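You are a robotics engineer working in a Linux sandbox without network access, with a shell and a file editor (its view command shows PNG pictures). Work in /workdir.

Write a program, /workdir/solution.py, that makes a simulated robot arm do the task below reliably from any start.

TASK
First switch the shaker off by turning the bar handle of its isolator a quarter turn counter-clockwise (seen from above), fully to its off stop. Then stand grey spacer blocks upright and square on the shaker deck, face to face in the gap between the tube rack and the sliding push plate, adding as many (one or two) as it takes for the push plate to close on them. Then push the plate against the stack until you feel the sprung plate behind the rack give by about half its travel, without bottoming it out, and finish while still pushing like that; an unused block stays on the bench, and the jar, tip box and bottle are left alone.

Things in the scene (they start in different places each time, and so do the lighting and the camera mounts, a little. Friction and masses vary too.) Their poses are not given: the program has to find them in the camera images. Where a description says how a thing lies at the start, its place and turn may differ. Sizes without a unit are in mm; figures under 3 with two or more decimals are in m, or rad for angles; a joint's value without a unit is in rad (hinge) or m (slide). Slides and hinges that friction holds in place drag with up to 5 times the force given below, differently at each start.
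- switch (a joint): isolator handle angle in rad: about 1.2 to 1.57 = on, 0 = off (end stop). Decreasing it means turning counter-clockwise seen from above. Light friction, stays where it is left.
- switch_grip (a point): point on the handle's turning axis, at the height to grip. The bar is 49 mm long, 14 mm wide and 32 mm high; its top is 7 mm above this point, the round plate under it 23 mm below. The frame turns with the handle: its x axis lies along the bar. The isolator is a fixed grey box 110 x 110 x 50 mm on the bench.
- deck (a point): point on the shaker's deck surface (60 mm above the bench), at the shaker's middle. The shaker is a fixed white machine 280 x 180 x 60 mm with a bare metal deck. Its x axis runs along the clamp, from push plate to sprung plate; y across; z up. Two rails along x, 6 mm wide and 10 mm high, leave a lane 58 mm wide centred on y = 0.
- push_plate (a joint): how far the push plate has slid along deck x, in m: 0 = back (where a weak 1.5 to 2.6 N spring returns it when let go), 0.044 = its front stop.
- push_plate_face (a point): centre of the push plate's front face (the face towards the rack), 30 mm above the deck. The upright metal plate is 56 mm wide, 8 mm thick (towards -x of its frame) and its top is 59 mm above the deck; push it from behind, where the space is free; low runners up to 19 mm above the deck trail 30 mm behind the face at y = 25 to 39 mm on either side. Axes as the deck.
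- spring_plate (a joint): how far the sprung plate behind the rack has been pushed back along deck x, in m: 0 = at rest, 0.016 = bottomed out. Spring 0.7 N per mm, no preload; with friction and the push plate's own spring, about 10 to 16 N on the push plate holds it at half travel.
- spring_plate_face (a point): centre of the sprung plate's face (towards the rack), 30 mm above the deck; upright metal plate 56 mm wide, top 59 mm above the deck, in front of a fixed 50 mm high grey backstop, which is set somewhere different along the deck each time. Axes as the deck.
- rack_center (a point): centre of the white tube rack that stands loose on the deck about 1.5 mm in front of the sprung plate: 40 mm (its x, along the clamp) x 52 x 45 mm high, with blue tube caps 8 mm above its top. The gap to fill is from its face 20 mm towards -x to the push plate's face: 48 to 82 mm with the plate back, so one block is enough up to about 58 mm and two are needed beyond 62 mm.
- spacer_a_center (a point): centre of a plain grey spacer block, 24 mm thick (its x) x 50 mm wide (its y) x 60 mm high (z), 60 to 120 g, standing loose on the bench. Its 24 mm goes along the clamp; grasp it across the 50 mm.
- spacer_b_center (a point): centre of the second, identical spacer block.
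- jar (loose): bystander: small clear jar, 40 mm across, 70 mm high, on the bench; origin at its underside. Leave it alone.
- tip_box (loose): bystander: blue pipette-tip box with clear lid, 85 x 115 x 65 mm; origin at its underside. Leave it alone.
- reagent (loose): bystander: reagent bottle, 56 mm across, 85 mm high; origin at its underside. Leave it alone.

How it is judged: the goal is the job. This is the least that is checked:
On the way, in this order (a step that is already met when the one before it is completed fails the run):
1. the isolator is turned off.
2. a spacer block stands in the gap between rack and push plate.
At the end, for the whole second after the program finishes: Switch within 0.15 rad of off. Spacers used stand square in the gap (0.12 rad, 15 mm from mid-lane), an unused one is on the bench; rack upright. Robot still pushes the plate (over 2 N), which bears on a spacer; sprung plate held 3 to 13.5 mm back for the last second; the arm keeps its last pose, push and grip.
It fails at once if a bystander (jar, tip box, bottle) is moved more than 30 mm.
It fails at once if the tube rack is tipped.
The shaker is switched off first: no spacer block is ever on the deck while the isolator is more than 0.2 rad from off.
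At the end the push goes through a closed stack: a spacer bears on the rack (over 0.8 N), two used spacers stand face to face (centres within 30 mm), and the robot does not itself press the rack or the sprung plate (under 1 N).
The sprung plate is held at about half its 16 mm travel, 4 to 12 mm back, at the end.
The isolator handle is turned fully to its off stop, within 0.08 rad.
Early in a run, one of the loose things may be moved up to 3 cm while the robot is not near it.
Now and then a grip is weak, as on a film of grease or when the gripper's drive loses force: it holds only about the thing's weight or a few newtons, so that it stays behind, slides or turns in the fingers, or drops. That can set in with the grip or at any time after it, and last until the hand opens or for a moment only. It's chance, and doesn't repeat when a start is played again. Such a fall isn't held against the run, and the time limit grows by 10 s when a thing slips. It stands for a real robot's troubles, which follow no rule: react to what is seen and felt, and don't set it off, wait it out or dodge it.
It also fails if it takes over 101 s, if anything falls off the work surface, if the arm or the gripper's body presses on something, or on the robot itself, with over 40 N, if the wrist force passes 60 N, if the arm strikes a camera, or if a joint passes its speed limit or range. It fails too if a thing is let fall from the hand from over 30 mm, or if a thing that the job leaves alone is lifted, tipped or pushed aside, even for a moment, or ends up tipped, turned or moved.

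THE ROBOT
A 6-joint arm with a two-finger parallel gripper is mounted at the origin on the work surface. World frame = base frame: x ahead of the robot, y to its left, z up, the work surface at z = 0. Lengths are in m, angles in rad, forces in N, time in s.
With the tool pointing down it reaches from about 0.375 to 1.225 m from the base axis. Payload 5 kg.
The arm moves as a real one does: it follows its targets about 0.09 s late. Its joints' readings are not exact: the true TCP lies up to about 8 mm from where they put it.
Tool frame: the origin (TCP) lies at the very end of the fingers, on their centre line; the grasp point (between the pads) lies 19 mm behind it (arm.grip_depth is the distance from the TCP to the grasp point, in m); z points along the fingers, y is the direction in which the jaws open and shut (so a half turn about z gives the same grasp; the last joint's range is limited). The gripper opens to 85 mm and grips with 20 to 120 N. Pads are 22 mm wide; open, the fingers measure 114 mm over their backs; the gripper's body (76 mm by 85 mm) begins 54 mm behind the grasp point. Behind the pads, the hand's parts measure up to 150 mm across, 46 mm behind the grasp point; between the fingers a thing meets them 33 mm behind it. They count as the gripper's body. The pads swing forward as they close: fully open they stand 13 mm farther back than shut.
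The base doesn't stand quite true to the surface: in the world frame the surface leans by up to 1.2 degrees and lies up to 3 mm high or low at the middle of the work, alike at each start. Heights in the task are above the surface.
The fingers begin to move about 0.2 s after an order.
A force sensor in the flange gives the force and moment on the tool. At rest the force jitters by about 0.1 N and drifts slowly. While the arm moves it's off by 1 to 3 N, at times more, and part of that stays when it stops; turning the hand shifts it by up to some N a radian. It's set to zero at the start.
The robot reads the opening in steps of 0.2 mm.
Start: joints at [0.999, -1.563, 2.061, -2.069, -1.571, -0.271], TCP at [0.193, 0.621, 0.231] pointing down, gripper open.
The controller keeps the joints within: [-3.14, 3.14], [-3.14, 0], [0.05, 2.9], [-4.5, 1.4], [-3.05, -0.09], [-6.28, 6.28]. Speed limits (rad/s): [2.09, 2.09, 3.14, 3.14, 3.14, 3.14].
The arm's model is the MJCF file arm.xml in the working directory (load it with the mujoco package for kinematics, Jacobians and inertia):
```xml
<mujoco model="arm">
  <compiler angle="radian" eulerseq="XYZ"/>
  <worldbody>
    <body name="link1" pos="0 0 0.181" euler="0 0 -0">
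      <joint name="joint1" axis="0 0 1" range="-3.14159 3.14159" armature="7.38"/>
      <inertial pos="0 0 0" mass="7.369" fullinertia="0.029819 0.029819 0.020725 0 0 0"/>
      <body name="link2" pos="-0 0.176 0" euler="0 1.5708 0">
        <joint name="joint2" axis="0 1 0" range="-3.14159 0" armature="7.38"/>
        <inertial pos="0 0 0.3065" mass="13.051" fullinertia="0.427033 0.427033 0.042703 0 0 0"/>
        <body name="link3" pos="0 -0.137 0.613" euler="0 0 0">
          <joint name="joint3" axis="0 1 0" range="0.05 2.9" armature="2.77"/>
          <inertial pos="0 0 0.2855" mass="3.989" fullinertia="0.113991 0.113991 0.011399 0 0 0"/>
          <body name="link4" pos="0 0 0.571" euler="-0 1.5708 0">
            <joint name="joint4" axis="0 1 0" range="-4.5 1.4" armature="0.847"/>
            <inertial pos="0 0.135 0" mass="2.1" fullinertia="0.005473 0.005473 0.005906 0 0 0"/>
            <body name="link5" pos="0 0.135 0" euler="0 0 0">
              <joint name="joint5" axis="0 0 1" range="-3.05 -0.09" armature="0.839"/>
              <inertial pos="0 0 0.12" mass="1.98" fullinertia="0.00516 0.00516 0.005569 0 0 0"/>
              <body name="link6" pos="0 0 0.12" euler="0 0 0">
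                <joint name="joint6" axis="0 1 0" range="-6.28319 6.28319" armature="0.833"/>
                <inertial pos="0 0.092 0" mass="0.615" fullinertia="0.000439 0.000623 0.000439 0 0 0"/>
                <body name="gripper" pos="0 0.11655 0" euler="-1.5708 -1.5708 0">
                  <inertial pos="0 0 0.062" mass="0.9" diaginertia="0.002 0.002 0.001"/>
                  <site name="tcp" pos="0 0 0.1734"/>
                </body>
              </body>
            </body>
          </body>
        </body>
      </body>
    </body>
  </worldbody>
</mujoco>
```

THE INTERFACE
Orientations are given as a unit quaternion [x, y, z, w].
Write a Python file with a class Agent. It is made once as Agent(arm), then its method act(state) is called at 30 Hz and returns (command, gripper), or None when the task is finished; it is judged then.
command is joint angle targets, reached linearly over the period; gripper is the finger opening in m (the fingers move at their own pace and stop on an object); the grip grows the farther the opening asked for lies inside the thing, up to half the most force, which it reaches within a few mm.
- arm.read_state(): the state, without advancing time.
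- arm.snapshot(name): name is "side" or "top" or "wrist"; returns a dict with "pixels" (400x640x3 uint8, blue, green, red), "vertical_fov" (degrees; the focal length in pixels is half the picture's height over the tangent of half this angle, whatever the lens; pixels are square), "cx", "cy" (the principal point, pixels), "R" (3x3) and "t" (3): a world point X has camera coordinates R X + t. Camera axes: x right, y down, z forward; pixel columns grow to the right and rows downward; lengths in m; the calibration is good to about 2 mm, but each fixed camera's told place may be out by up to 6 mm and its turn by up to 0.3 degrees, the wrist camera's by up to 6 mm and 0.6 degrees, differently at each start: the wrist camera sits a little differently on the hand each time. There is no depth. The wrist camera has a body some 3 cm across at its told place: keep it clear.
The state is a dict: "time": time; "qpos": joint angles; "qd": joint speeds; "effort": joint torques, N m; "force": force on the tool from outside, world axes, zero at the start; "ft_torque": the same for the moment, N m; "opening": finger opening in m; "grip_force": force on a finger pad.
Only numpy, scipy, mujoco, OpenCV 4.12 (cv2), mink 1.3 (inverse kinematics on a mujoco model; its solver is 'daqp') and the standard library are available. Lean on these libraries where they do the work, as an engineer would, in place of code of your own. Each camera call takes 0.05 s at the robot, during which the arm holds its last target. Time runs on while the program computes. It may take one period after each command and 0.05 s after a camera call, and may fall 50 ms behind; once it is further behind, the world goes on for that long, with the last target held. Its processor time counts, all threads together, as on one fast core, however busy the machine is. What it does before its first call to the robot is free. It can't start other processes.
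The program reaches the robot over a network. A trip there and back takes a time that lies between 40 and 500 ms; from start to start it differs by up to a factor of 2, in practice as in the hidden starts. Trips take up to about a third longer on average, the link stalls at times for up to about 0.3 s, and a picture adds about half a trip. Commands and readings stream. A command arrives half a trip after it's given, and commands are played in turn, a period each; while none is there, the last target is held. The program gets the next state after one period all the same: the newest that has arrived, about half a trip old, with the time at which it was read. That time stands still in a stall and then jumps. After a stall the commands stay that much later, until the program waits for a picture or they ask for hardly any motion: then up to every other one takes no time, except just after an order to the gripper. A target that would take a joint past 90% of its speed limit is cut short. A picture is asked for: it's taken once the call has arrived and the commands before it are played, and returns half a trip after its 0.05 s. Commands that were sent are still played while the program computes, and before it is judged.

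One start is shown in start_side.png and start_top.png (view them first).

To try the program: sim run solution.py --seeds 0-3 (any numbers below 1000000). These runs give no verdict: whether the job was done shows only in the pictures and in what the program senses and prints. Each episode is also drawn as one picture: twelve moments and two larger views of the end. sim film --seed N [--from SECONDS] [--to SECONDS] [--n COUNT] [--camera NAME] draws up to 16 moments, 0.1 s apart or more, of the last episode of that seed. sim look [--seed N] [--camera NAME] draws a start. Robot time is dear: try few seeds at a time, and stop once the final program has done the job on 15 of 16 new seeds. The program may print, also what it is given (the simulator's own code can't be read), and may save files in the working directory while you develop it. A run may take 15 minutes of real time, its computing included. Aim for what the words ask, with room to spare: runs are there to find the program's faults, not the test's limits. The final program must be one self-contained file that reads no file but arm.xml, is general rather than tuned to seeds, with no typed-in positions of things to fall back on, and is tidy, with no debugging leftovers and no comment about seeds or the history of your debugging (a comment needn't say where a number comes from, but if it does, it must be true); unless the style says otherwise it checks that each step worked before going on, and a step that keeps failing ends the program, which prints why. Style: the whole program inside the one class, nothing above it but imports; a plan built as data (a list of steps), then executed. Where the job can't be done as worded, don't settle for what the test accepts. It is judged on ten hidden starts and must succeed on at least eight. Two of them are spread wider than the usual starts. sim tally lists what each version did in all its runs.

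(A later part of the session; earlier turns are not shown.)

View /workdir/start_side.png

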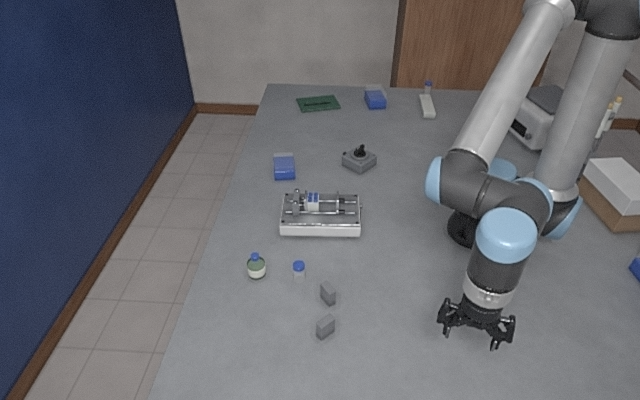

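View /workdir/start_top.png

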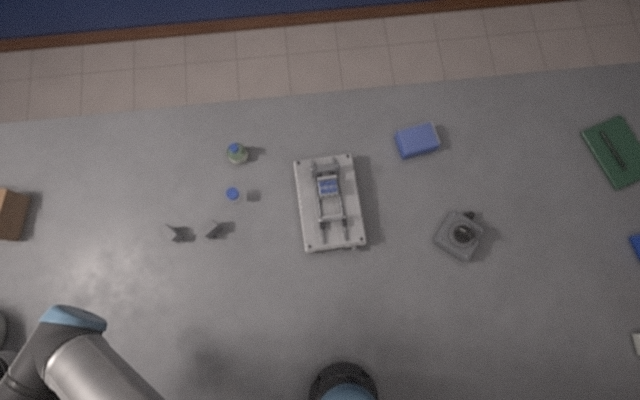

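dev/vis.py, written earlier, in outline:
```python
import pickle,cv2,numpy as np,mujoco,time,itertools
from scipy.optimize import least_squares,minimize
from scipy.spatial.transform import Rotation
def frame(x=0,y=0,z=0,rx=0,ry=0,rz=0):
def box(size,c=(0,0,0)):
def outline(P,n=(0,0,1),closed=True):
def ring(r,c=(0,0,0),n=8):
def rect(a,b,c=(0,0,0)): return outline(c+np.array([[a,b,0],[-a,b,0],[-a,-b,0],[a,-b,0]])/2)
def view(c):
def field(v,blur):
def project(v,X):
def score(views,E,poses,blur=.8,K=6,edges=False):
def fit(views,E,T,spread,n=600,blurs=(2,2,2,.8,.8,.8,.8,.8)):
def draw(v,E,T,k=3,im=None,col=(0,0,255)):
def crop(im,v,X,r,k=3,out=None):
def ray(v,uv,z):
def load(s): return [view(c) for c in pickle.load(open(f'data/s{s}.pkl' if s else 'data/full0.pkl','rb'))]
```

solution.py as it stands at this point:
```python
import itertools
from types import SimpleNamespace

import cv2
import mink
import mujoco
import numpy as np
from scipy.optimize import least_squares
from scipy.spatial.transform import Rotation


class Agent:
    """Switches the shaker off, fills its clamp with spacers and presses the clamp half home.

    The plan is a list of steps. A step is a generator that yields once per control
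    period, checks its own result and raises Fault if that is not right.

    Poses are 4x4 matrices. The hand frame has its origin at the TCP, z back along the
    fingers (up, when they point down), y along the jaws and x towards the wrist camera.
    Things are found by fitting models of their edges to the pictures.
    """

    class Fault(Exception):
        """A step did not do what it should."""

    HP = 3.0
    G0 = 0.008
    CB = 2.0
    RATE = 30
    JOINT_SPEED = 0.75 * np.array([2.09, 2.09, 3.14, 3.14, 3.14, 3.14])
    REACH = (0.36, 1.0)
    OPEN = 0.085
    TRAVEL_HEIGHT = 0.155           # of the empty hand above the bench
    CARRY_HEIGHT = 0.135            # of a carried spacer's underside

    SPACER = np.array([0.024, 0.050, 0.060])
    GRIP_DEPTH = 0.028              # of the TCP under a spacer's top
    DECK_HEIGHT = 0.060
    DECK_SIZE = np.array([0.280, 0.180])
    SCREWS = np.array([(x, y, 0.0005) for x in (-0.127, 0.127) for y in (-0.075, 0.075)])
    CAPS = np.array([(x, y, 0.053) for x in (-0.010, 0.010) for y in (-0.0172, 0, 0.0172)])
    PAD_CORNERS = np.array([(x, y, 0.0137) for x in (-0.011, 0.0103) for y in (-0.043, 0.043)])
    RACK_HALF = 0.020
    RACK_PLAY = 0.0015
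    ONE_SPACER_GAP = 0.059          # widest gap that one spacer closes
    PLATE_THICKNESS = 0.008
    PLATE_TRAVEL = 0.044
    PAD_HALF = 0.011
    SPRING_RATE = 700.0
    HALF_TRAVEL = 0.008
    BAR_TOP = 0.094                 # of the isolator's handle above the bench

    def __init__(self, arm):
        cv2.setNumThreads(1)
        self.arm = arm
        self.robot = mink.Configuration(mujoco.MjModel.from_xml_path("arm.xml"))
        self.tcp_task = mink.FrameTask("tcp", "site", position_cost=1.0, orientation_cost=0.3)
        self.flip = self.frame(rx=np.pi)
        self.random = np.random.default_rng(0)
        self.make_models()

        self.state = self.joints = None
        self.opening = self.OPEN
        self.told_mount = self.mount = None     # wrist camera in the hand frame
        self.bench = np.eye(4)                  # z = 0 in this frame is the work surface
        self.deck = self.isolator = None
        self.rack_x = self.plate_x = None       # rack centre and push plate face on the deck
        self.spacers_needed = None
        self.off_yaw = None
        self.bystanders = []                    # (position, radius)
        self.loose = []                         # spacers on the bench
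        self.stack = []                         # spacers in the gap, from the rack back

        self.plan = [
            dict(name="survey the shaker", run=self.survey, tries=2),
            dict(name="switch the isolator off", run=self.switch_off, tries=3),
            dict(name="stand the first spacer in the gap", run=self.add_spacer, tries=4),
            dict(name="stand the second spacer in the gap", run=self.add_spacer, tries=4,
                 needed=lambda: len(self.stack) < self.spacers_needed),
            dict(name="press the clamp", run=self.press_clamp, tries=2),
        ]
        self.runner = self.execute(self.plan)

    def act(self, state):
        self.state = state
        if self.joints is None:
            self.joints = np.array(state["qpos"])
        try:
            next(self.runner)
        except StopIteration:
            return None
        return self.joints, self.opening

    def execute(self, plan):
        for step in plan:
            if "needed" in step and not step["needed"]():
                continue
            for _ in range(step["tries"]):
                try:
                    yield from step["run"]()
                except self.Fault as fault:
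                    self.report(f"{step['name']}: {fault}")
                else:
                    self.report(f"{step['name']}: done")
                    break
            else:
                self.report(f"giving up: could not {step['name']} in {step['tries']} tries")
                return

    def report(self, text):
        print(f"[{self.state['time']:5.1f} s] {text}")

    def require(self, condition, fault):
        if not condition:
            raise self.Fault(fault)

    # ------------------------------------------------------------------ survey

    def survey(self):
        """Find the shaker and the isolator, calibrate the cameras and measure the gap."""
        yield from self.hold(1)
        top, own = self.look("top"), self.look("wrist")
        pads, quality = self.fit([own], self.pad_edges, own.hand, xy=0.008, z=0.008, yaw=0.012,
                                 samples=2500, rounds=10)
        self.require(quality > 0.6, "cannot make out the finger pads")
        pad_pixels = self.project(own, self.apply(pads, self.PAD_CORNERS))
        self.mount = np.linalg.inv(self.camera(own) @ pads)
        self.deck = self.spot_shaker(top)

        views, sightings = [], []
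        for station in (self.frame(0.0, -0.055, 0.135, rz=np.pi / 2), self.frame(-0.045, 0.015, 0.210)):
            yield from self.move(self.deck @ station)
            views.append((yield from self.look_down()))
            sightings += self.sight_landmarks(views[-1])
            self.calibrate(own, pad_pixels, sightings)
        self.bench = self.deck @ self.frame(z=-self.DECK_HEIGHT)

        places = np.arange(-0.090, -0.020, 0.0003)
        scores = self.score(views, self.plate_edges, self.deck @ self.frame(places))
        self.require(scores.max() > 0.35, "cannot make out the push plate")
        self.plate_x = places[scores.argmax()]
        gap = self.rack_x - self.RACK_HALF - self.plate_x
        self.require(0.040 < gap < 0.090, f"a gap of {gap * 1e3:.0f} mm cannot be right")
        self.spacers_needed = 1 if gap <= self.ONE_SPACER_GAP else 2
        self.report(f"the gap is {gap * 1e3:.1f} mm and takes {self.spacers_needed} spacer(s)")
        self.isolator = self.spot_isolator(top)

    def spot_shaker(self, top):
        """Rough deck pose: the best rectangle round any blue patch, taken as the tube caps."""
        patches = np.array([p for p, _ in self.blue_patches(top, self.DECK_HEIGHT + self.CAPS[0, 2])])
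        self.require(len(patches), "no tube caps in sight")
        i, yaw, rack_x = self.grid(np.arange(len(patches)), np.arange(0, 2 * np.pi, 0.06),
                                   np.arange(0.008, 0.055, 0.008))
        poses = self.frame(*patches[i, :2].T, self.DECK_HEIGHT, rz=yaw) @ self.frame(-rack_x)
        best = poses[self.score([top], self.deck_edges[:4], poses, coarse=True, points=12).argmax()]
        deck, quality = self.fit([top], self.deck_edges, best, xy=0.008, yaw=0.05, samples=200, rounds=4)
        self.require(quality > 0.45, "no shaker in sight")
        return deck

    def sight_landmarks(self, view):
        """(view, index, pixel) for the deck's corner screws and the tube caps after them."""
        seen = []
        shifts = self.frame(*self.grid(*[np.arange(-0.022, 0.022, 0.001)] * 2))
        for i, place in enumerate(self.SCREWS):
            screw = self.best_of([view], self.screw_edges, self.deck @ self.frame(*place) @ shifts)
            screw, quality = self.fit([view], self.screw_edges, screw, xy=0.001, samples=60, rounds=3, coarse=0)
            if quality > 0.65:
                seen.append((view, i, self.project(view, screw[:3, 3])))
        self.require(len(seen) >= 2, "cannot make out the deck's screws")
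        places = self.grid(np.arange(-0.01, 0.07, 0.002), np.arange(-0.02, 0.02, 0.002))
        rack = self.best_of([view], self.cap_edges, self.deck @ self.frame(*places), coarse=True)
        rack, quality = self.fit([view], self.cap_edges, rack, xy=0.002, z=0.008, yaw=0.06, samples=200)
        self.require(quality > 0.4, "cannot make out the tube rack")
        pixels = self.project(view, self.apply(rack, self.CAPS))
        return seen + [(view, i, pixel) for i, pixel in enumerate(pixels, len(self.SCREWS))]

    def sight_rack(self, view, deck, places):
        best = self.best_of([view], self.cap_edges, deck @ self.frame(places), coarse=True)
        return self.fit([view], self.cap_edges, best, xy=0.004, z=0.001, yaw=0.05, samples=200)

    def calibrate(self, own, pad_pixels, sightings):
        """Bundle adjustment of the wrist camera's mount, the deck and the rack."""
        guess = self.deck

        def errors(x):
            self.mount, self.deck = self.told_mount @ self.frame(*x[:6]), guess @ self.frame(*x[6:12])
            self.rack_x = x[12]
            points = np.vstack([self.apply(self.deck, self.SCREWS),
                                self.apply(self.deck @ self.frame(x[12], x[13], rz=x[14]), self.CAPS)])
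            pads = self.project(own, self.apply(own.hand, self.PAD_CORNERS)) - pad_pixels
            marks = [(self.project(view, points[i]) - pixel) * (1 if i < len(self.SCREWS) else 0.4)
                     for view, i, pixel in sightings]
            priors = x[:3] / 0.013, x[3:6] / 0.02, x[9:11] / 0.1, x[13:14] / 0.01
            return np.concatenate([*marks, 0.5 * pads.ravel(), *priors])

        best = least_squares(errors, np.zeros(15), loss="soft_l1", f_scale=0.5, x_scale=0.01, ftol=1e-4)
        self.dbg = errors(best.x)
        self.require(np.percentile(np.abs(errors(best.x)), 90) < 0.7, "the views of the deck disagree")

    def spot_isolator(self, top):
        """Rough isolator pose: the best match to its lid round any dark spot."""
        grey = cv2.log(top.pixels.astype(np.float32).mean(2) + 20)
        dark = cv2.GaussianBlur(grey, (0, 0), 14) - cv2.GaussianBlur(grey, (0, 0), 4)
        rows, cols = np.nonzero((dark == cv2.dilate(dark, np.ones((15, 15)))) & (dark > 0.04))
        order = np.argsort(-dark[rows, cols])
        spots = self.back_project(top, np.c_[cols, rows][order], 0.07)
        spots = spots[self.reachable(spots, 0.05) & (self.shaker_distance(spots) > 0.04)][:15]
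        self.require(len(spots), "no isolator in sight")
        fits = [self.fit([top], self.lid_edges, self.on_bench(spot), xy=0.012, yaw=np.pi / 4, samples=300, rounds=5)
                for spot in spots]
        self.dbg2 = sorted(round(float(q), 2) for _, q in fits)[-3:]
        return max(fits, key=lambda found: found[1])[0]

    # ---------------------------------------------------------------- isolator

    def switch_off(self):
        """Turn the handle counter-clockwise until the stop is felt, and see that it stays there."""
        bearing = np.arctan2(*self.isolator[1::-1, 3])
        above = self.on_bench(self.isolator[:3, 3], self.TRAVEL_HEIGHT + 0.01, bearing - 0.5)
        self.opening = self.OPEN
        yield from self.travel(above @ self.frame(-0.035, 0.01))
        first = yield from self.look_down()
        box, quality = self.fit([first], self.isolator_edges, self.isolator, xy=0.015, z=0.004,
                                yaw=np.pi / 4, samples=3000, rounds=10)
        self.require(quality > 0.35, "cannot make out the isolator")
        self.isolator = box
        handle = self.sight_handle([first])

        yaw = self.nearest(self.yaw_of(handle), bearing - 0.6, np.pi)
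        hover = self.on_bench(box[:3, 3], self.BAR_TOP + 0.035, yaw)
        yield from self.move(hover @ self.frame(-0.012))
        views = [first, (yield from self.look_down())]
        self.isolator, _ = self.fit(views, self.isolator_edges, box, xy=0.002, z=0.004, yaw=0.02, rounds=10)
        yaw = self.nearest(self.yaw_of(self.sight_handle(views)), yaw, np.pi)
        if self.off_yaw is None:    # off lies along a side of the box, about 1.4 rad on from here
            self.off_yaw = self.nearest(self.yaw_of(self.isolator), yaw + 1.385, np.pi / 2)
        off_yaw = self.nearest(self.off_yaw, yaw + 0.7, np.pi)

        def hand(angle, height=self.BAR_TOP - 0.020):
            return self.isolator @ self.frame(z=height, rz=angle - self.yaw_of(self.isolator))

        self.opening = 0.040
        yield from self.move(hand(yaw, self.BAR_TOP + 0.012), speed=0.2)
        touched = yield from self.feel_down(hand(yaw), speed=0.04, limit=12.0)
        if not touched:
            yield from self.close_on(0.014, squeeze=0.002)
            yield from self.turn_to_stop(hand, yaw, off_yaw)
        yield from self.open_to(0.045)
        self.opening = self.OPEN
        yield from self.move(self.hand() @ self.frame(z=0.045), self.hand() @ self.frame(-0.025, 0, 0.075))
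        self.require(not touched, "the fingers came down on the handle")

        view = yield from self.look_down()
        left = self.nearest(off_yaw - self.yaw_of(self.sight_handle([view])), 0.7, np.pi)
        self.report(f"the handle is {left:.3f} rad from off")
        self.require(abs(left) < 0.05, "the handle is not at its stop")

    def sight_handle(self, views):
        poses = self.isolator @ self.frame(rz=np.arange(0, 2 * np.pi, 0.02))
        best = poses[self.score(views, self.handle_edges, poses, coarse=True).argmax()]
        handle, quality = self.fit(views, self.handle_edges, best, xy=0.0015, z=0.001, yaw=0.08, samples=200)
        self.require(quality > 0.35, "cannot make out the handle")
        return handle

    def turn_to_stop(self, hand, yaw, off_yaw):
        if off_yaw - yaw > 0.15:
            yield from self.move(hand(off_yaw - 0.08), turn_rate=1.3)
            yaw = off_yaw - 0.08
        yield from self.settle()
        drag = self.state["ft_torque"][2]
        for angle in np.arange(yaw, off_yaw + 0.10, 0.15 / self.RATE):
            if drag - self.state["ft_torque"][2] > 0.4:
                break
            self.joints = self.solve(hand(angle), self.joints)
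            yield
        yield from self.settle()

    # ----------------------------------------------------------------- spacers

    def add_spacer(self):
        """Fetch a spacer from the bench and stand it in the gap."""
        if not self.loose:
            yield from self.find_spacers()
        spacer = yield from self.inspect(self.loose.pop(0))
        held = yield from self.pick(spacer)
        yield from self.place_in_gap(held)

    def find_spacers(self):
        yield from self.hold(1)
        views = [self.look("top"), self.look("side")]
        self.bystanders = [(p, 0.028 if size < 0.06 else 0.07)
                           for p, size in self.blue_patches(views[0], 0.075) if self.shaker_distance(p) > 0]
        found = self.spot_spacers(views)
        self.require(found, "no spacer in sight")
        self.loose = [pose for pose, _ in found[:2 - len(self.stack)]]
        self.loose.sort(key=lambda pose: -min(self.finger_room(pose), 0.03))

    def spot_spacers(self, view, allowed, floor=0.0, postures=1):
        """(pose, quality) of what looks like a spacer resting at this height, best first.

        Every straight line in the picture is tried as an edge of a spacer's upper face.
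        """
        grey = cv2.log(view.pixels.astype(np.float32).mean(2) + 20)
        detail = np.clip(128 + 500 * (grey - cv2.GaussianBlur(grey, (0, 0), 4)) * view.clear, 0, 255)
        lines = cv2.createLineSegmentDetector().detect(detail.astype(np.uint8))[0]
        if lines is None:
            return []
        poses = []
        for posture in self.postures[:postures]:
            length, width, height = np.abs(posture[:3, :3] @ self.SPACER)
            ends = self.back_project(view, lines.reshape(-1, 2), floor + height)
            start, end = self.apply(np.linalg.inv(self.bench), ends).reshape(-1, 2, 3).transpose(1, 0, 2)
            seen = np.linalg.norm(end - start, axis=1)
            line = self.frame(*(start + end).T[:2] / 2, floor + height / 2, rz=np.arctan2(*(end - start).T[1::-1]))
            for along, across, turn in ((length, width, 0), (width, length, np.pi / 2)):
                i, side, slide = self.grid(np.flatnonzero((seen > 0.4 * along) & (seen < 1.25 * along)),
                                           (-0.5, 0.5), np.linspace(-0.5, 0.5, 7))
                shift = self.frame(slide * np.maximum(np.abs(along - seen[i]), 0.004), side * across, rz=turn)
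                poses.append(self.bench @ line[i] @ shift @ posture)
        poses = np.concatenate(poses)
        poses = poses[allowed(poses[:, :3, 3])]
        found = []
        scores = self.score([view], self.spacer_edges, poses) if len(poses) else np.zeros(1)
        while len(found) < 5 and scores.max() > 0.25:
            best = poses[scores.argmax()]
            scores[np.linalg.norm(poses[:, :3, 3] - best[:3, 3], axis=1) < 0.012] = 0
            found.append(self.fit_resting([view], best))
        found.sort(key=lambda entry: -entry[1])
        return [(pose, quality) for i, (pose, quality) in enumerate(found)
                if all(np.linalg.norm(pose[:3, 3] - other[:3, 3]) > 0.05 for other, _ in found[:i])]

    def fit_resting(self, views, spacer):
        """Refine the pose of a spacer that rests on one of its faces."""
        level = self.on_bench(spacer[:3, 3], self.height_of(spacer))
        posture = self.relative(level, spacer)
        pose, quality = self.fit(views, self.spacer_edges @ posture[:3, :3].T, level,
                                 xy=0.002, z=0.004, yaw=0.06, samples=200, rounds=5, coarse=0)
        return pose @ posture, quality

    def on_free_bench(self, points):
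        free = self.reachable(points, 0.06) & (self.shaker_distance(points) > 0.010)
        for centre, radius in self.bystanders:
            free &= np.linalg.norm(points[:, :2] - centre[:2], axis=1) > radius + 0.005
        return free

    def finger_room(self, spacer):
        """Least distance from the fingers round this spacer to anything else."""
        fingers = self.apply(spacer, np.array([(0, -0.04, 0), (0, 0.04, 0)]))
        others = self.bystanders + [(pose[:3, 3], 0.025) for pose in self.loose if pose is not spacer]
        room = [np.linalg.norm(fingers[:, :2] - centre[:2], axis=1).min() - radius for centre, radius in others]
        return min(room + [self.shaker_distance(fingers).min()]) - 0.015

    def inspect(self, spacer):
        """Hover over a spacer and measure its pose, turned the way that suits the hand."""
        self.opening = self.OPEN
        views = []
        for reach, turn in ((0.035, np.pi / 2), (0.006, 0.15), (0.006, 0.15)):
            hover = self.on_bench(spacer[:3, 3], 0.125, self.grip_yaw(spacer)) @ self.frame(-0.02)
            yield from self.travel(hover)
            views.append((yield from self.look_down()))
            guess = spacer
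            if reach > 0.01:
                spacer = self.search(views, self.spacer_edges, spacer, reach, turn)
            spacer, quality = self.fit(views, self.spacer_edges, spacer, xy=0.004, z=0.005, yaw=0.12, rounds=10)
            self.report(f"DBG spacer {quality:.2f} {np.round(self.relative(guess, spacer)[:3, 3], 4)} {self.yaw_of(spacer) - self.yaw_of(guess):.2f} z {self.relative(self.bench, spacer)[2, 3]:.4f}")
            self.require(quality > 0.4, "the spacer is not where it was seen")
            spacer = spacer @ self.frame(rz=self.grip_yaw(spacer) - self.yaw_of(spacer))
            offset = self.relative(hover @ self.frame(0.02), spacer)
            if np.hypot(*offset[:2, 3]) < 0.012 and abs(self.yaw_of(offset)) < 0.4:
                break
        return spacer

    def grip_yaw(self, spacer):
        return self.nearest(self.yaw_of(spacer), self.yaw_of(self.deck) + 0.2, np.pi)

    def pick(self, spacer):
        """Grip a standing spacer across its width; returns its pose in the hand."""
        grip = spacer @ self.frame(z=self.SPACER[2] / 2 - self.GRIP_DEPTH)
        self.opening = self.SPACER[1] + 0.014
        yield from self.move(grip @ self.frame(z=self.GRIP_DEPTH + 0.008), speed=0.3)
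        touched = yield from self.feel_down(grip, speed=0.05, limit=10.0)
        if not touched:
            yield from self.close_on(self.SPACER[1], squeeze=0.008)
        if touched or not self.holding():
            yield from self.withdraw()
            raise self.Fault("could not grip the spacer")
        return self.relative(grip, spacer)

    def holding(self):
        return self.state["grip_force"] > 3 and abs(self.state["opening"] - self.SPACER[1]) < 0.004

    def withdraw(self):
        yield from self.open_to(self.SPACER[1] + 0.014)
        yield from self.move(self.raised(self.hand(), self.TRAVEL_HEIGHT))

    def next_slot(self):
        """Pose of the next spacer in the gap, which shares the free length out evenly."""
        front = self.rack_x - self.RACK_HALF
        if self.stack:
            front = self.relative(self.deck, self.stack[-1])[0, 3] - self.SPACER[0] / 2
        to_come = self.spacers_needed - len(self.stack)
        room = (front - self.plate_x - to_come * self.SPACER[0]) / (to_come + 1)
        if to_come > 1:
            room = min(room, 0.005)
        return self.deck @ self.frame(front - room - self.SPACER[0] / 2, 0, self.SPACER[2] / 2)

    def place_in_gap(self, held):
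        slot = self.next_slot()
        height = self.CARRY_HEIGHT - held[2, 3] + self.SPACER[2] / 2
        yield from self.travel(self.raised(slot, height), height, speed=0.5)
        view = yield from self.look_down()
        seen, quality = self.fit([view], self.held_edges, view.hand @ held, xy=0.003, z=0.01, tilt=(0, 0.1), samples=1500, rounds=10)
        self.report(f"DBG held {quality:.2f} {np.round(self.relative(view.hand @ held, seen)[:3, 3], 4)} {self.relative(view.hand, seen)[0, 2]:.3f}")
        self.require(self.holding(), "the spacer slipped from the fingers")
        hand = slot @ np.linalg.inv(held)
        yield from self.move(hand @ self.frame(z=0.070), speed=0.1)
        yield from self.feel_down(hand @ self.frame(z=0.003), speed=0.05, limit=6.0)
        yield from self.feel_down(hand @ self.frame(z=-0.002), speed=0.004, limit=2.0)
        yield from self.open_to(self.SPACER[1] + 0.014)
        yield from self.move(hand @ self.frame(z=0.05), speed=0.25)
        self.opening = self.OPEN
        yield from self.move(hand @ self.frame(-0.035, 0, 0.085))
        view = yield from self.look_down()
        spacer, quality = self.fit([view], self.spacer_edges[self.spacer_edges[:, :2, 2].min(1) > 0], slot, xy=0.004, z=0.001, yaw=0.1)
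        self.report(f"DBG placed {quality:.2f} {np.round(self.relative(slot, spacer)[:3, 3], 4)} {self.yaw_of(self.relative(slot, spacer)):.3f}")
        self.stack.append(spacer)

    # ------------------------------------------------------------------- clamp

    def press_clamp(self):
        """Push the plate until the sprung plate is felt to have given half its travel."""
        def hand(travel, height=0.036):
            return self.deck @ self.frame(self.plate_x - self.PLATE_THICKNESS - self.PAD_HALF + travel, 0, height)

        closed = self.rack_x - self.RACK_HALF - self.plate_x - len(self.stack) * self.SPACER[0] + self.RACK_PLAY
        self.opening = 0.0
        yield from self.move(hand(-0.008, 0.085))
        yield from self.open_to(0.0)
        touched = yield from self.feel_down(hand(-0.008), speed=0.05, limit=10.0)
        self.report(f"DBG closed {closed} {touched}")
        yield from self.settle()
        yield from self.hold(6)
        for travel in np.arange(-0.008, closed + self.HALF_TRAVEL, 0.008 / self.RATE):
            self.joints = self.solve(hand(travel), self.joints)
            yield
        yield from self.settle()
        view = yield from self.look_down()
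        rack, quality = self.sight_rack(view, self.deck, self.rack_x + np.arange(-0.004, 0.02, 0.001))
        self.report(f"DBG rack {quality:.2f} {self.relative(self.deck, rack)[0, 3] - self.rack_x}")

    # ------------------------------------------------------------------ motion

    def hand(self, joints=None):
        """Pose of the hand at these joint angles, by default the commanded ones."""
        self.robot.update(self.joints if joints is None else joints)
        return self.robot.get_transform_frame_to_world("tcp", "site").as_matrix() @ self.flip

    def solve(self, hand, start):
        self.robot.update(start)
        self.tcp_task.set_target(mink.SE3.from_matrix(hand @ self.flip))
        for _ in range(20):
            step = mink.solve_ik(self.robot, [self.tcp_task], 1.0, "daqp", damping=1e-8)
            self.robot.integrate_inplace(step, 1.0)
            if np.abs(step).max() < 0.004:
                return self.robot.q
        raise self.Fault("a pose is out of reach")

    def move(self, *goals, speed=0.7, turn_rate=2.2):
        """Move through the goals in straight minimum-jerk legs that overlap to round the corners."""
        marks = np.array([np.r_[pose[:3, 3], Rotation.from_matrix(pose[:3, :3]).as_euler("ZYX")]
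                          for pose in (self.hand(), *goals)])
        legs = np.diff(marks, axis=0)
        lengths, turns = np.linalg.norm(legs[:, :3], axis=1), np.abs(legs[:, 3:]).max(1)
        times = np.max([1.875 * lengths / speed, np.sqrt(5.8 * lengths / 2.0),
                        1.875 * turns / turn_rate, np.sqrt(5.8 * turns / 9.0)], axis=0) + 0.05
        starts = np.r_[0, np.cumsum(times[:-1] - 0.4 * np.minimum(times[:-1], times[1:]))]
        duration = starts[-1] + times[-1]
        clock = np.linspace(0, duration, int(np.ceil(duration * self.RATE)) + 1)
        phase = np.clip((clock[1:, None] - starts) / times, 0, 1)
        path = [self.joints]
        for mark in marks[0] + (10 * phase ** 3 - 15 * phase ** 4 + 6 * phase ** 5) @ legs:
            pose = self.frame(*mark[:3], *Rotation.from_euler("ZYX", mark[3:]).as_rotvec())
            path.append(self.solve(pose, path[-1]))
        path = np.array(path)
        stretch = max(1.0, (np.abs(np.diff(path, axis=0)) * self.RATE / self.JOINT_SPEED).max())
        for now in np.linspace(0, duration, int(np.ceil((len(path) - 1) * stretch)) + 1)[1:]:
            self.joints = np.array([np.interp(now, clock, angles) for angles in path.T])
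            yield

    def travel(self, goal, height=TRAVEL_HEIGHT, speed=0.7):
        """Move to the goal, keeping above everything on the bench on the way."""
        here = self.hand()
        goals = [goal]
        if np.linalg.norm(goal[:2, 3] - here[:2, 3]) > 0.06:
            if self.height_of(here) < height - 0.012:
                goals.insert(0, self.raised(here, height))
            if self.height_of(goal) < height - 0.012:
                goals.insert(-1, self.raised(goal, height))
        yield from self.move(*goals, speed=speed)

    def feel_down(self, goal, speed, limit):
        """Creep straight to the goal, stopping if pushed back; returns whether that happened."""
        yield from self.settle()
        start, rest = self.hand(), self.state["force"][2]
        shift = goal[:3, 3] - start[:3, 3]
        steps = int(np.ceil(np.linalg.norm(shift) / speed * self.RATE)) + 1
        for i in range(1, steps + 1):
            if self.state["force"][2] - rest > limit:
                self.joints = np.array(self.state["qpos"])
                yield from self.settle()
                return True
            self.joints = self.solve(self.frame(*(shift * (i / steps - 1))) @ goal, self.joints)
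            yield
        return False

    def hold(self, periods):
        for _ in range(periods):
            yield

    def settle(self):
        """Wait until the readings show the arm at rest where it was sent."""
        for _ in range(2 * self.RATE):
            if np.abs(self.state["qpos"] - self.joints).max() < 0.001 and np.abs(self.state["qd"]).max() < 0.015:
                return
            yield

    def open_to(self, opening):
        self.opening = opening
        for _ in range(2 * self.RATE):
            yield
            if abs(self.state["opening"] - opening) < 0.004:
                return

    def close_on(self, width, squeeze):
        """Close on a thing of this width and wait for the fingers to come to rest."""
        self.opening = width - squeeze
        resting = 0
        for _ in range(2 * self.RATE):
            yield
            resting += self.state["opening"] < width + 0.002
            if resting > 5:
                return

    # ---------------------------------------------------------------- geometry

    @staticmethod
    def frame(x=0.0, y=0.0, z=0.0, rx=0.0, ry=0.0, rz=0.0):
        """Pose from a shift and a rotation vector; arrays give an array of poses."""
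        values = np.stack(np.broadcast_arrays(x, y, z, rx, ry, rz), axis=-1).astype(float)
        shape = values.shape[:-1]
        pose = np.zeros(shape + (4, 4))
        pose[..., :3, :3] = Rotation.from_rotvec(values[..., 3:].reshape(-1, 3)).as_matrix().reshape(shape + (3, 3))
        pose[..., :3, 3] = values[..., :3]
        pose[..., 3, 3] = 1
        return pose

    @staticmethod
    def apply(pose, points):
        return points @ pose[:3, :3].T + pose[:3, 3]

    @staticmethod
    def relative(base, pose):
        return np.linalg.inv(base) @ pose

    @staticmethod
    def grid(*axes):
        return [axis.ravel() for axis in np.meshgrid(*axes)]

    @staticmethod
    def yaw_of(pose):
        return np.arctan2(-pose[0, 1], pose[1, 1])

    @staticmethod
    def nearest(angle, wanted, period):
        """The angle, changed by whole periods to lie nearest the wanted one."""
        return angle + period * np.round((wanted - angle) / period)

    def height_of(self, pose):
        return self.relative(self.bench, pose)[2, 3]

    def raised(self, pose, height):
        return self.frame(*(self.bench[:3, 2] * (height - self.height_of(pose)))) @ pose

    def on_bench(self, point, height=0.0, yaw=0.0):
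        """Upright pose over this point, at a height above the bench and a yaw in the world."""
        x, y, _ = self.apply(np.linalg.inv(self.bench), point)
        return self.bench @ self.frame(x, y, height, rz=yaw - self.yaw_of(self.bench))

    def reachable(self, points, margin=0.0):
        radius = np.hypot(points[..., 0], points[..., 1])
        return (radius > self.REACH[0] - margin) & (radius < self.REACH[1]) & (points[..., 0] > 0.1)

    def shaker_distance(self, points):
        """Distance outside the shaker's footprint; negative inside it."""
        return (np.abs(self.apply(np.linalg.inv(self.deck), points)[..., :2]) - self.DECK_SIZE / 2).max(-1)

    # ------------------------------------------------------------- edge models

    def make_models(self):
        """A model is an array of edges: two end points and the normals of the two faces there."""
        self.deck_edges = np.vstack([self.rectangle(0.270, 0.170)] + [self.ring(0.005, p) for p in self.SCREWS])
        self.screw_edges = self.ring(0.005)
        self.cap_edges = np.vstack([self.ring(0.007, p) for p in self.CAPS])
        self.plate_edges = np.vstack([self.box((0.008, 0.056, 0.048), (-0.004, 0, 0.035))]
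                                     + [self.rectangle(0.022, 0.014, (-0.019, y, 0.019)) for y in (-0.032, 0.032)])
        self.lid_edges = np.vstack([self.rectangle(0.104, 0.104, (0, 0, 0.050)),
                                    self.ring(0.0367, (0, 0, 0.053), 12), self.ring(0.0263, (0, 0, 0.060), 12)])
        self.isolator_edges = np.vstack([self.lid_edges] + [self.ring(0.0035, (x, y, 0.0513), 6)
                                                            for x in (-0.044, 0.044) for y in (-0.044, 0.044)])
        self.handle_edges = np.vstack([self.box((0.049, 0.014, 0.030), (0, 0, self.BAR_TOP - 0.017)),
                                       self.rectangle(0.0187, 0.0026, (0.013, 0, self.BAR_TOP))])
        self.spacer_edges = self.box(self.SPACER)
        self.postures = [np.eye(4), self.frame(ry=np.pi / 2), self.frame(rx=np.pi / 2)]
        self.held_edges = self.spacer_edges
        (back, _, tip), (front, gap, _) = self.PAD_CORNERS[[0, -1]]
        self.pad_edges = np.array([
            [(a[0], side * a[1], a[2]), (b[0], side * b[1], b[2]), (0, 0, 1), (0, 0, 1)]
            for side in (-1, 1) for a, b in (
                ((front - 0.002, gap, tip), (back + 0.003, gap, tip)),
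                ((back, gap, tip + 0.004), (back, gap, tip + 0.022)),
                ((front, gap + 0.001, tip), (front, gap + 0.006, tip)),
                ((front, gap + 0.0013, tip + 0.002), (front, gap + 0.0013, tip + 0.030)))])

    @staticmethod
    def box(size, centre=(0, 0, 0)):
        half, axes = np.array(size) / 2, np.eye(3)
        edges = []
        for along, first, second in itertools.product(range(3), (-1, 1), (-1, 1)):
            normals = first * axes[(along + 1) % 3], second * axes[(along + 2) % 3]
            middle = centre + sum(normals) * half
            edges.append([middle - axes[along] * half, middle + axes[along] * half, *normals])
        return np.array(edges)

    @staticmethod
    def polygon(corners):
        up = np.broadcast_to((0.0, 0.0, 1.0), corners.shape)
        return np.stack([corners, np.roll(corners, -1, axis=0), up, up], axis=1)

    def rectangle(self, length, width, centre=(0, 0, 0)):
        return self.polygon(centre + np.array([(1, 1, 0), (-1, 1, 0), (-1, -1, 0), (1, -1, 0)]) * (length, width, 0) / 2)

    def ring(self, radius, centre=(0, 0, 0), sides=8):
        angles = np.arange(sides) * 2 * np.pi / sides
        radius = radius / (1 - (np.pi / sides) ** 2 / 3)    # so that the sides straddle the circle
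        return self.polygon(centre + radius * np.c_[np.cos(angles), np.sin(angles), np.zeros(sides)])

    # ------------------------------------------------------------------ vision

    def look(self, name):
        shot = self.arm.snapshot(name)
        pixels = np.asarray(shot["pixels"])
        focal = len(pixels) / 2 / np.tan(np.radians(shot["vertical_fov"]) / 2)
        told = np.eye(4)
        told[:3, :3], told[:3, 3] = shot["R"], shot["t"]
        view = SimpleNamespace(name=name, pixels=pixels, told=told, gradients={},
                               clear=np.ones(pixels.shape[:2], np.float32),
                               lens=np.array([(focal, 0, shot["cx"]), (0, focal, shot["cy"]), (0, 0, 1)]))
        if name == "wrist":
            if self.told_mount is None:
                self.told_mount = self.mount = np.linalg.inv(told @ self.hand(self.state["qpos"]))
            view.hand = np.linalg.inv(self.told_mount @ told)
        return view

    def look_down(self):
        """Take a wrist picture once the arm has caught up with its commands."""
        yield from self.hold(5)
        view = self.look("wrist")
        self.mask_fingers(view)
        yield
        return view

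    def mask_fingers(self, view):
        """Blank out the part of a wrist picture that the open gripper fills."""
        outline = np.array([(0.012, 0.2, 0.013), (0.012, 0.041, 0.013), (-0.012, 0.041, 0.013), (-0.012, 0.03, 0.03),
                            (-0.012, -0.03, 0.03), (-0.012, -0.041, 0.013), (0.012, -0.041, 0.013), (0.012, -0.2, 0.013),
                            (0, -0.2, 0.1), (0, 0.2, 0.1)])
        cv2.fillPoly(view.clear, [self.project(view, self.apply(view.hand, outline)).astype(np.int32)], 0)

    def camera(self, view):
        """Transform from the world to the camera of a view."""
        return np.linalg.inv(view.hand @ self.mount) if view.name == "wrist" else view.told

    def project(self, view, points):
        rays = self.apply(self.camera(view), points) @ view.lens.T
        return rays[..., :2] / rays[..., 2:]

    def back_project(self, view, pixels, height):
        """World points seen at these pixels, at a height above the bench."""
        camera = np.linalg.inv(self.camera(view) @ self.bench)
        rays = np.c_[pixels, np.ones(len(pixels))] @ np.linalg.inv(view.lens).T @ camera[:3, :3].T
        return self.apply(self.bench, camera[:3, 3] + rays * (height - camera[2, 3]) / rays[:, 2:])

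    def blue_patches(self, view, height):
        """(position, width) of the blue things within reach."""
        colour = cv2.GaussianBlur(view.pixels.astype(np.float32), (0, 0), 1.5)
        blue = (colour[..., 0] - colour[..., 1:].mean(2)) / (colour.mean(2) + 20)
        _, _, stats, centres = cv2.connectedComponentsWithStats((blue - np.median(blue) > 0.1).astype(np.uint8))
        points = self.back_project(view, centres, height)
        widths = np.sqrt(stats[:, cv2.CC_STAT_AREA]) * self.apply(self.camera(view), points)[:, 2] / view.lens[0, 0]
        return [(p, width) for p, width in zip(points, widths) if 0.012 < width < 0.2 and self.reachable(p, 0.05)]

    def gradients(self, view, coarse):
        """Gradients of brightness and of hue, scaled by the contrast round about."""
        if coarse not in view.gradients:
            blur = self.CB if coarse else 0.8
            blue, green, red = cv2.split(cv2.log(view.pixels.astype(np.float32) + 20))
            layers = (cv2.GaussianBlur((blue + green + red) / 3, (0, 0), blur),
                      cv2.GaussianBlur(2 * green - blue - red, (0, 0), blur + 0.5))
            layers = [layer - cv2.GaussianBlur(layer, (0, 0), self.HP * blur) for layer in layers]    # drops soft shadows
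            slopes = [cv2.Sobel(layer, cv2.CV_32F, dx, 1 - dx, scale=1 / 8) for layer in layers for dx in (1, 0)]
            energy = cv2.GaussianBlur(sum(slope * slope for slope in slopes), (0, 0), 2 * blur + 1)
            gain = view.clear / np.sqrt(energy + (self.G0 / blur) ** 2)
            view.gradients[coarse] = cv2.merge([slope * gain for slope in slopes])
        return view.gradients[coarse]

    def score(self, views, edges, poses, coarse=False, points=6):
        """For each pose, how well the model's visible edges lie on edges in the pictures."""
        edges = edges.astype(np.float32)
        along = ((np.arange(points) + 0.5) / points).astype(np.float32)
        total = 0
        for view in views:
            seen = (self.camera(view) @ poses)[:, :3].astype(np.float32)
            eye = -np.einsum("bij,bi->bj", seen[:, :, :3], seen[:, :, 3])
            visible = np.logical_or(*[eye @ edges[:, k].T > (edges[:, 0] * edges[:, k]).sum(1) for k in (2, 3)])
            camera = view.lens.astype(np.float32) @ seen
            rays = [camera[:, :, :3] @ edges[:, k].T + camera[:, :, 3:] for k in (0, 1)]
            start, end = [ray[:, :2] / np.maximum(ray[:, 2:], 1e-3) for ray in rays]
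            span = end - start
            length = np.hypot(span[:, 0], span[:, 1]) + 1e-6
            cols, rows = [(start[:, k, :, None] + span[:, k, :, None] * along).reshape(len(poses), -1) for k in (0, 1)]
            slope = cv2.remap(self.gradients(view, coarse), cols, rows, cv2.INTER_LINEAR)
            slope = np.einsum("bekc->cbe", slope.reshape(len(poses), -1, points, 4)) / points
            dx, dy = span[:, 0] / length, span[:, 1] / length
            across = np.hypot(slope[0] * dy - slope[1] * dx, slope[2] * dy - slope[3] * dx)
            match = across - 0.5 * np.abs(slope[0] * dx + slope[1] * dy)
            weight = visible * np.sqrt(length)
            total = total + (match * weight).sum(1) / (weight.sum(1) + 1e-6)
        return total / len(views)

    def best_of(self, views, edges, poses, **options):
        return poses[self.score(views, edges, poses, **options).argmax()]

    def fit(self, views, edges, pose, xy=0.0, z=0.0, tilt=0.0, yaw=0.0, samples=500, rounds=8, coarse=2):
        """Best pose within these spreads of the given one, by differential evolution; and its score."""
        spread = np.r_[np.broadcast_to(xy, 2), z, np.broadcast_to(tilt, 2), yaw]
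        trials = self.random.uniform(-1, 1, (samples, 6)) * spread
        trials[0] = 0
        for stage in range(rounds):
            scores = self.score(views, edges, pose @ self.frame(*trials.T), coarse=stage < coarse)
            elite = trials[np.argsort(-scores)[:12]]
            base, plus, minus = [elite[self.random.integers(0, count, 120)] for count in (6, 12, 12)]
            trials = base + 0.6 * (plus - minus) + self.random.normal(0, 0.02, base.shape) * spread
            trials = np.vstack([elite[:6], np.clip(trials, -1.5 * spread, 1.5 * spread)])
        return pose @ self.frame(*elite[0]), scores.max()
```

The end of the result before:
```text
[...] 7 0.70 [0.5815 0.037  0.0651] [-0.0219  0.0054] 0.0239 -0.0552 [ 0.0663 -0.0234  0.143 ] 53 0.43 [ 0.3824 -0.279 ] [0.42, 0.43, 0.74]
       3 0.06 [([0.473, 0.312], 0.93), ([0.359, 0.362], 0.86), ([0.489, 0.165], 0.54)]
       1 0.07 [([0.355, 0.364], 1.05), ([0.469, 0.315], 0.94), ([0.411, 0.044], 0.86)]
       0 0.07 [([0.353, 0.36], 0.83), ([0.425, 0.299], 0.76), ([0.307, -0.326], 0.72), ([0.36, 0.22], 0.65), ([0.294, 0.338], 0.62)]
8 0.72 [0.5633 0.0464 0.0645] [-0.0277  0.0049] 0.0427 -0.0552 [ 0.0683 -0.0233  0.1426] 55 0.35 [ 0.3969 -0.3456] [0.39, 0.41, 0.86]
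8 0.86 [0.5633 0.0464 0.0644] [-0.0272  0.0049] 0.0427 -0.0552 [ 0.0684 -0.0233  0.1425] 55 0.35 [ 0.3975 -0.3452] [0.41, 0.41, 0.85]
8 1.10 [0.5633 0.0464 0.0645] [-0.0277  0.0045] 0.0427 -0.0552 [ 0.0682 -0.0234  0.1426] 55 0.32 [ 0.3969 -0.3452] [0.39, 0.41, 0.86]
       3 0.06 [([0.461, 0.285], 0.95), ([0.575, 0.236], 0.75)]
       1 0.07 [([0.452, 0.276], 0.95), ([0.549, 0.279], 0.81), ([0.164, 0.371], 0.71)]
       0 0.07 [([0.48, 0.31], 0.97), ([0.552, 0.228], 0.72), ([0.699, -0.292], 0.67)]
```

```bash
cd /workdir; cat > dev/ed.py <<'E'
class Ed:
    def __init__(e): e.s=open('/workdir/solution.py').read()
    def sub(e,a,b,new):
        i=e.s.index(a); j=e.s.index(b,i); e.s=e.s[:i]+new+e.s[j:]
    def rep(e,a,b):
        assert a in e.s,a; e.s=e.s.replace(a,b)
    def save(e): open('/workdir/solution.py','w').write(e.s)
E
cat > dev/log_tail.py <<'E'


import pickle, time as _t
_Base = Agent
class Agent(_Base):
    def __init__(s, arm):
        super().__init__(arm); s._views=[]; s._log=[]; s._fits=[]
    def look(s, name):
        v=super().look(name); v.time=s.state['time']; s._views.append(v); return v
    def fit(s, views, edges, pose, **k):
        p,q=super().fit(views, edges, pose, **k)
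        s._fits.append(([i for i,v in enumerate(s._views) if v is views[-1]][0],edges,p,q,s.camera(views[-1]))); return p,q
    def act(s, st):
        try: r=super().act(st)
        except Exception:
            import traceback; print(traceback.format_exc()); r=None
        s._log.append((st,s.joints,s.opening))
        if r is None:
            fn=f'data/r_{_t.time_ns()%10**9}.pkl'; print(fn)
            pickle.dump(dict(views=[{k:x for k,x in vars(v).items() if k not in('gradients','clear')} for v in s._views],log=s._log,fits=s._fits,
               A={k:getattr(s,k) for k in('mount','told_mount','deck','bench','isolator','rack_x','plate_x','stack','off_yaw','bystanders')}),open(fn,'wb'))
        return r
E
cat > dev/run.sh <<'E'
cd /workdir; cat solution.py $2 dev/log_tail.py > dev/dbg.py; sim run dev/dbg.py --seeds $1 > dev/out.txt; cat dev/out.txt | grep -v 'data/r_'
python - <<'P'
import re,os
for b in re.split(r'(?m)^(?=seed \d+: )',open('dev/out.txt').read()):
    m=re.match(r'seed (\d+):.*?(data/r_\d+.pkl)',b,re.S)
    if m: os.rename(m[2],f'data/r{m[1]}.pkl')
P
E
cat > dev/show.py <<'E'
from vis import *
import sys
D=pickle.load(open(f'data/r{sys.argv[1]}.pkl','rb'));ims=[]
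sel=eval(sys.argv[2]) if len(sys.argv)>2 else range(len(D['views']));k=float(sys.argv[3]) if len(sys.argv)>3 else .75
for i in sel:
    w=D['views'][i];im=cv2.resize(w['pixels'],None,fx=k,fy=k,interpolation=cv2.INTER_AREA if k<1 else cv2.INTER_CUBIC)
    best={}
    for j,E,p,q,T in D['fits']:
        if j==i:
            key=(len(E),tuple((p[:2,3]/.04).round()))
            if q>best.get(key,(0,))[0]: best[key]=(q,E,p,T)
    if len(sys.argv)<5:
      for q,E,p,T in best.values(): draw(dict(T=T,K=w['lens']),E,p,k,im,(0,255,0) if q>.6 else (0,0,255))
    cv2.putText(im,f"{i} t={w['time']:.1f} "+' '.join('%.2f'%b[0] for b in list(best.values())[:6]),(4,14),0,.45,(0,255,255));ims.append(im)
cv2.imwrite('dev/a.png',tile(ims,max(1,int(1930/(640*k)))))
E
cat > dev/e.py <<'E'
from ed import Ed
e=Ed()
e.sub("    def find_spacers","    def spot_spacers",'''    def find_spacers(self):
        """Search the bench from high up, beginning on the shaker's side away from the isolator."""
        bearing, radius = self.bearing_of(self.deck), np.hypot(*self.deck[:2, 3])
        away = np.sign(bearing - self.bearing_of(self.isolator))
        self.opening = self.OPEN
        for angle in bearing + away * np.array([0.55, 0.0, -0.55]):
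            point = np.array([radius * np.cos(angle), radius * np.sin(angle), 0])
            yield from self.travel(self.on_bench(point, 0.38, angle))
            views = [(yield from self.look_down()), self.look("side")]
            self.note_bystanders(views[0])
            sightings = [entry for view in views for entry in self.spot_spacers(view, self.on_free_bench)]
            found = []
            for pose, quality in sightings:
                same = [entry for entry in found if np.linalg.norm(entry[0][:2, 3] - pose[:2, 3]) < 0.04]
                if same:
                    same[0][1] += quality
                else:
                    found.append([pose, quality])
            self.report(f"DBG found {[(p[:2, 3].round(3).tolist(), round(float(q), 2)) for p, q in found]}")
            found = sorted((entry for entry in found if entry[1] > 0.65), key=lambda entry: -entry[1])
            if found:
                self.loose = [pose for pose, _ in found[:2 - len(self.stack)]]
                self.loose = sorted(self.loose, key=lambda pose: -min(self.finger_room(pose), 0.02))
                self.report(f"DBG room {[round(float(self.finger_room(p)), 3) for p in self.loose]}")
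                return
        raise self.Fault("no spacer in sight")

    def note_bystanders(self, view):
        """The jar, the bottle and the tip box are blue on top."""
        self.bystanders = [(point, 0.025 if width < 0.06 else 0.06)
                           for point, width in self.blue_patches(view, 0.075) if self.shaker_distance(point) > 0]

''')
e.rep("        for centre, radius in self.bystanders:\n            free &= np.linalg.norm(points[:, :2] - centre[:2], axis=1) > radius + 0.005","        for centre, radius in self.bystanders + [(self.isolator[:3, 3], 0.075)]:\n            free &= np.linalg.norm(points[:, :2] - centre[:2], axis=1) > radius + 0.005")
e.sub("        views = []\n        for reach, turn","            spacer = spacer @ self.frame(rz=self.grip_yaw",'''        for _ in range(3):
            hover = self.on_bench(spacer[:3, 3], 0.125, self.grip_yaw(spacer)) @ self.frame(-0.02)
            yield from self.travel(hover)
            view = yield from self.look_down()
            guess = spacer
            found = self.spot_spacers(view, lambda points: np.linalg.norm(points - guess[:3, 3], axis=1) < 0.06)
            self.require(found and found[0][1] > 0.45, "the spacer is not where it was seen")
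            spacer, quality = self.fit_resting([view], found[0][0])
            self.report(f"DBG spacer {quality:.2f} {np.round(self.relative(guess, spacer)[:3, 3], 4)} {self.yaw_of(spacer) - self.yaw_of(guess):.2f} z {self.relative(self.bench, spacer)[2, 3]:.4f}")
''')
e.rep("bearing = np.arctan2(*self.isolator[1::-1, 3])","bearing = self.bearing_of(self.isolator)")
e.rep('''    @staticmethod
    def nearest(''','''    @staticmethod
    def bearing_of(pose):
        return np.arctan2(pose[1, 3], pose[0, 3])

    @staticmethod
    def nearest(''')
e.rep('''        view = yield from self.look_down()
        seen, q''','''        view = yield from self.look_down()
        view.clear[:] = 1
        seen, q''')
e.save()
E
python dev/e.py; bash dev/run.sh 0; python dev/show.py 0
```

```text
seed 0: ran (52.83 s, 0.79 s of it while the program computed)
  peaks (forces smoothed over 0.04 s; joint_speed as a share of its limit): {'wrist_N': 11.44, 'joint_speed': 0.74}
  printed:
    [  5.3 s] the gap is 76.7 mm and takes 2 spacer(s)
    [  5.3 s] survey the shaker: done
    [ 15.7 s] the handle is -0.001 rad from off
    [ 15.7 s] switch the isolator off: done
    [ 17.8 s] DBG found [([0.413, 0.172], 0.94), ([0.477, 0.403], 1.96), ([0.56, -0.248], 0.68), ([0.692, -0.314], 0.66)]
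    [ 17.8 s] DBG room [0.022, 0.063]
    [ 20.7 s] DBG spacer 0.86 [ 0.0006 -0.0029 -0.0015] -3.16 z 0.0225
    [ 25.8 s] DBG held 1.17 [0.0008 0.0009 0.0066] 0.008
    [ 31.5 s] DBG placed 1.05 [ 0.0036 -0.0038 -0.0006] -0.001
    [ 31.5 s] stand the first spacer in the gap: done
    [ 33.2 s] DBG spacer 1.05 [-0.0009 -0.0046 -0.0001] -0.00 z 0.0239
    [ 37.2 s] DBG held 0.94 [ 0.0014 -0.0003  0.0063] 0.036
    [ 42.4 s] DBG placed 1.21 [ 0.0008  0.0021 -0.0002] 0.039
    [ 42.4 s] stand the second spacer in the gap: done
    [ 44.3 s] DBG closed 0.03017304551212427 False
    [ 51.4 s] DBG rack 0.83 0.010163939256614303
    [ 51.4 s] press the clamp: done
seed 0 drawn, picture: /workdir/pics/film_12_0.png
1 run
```

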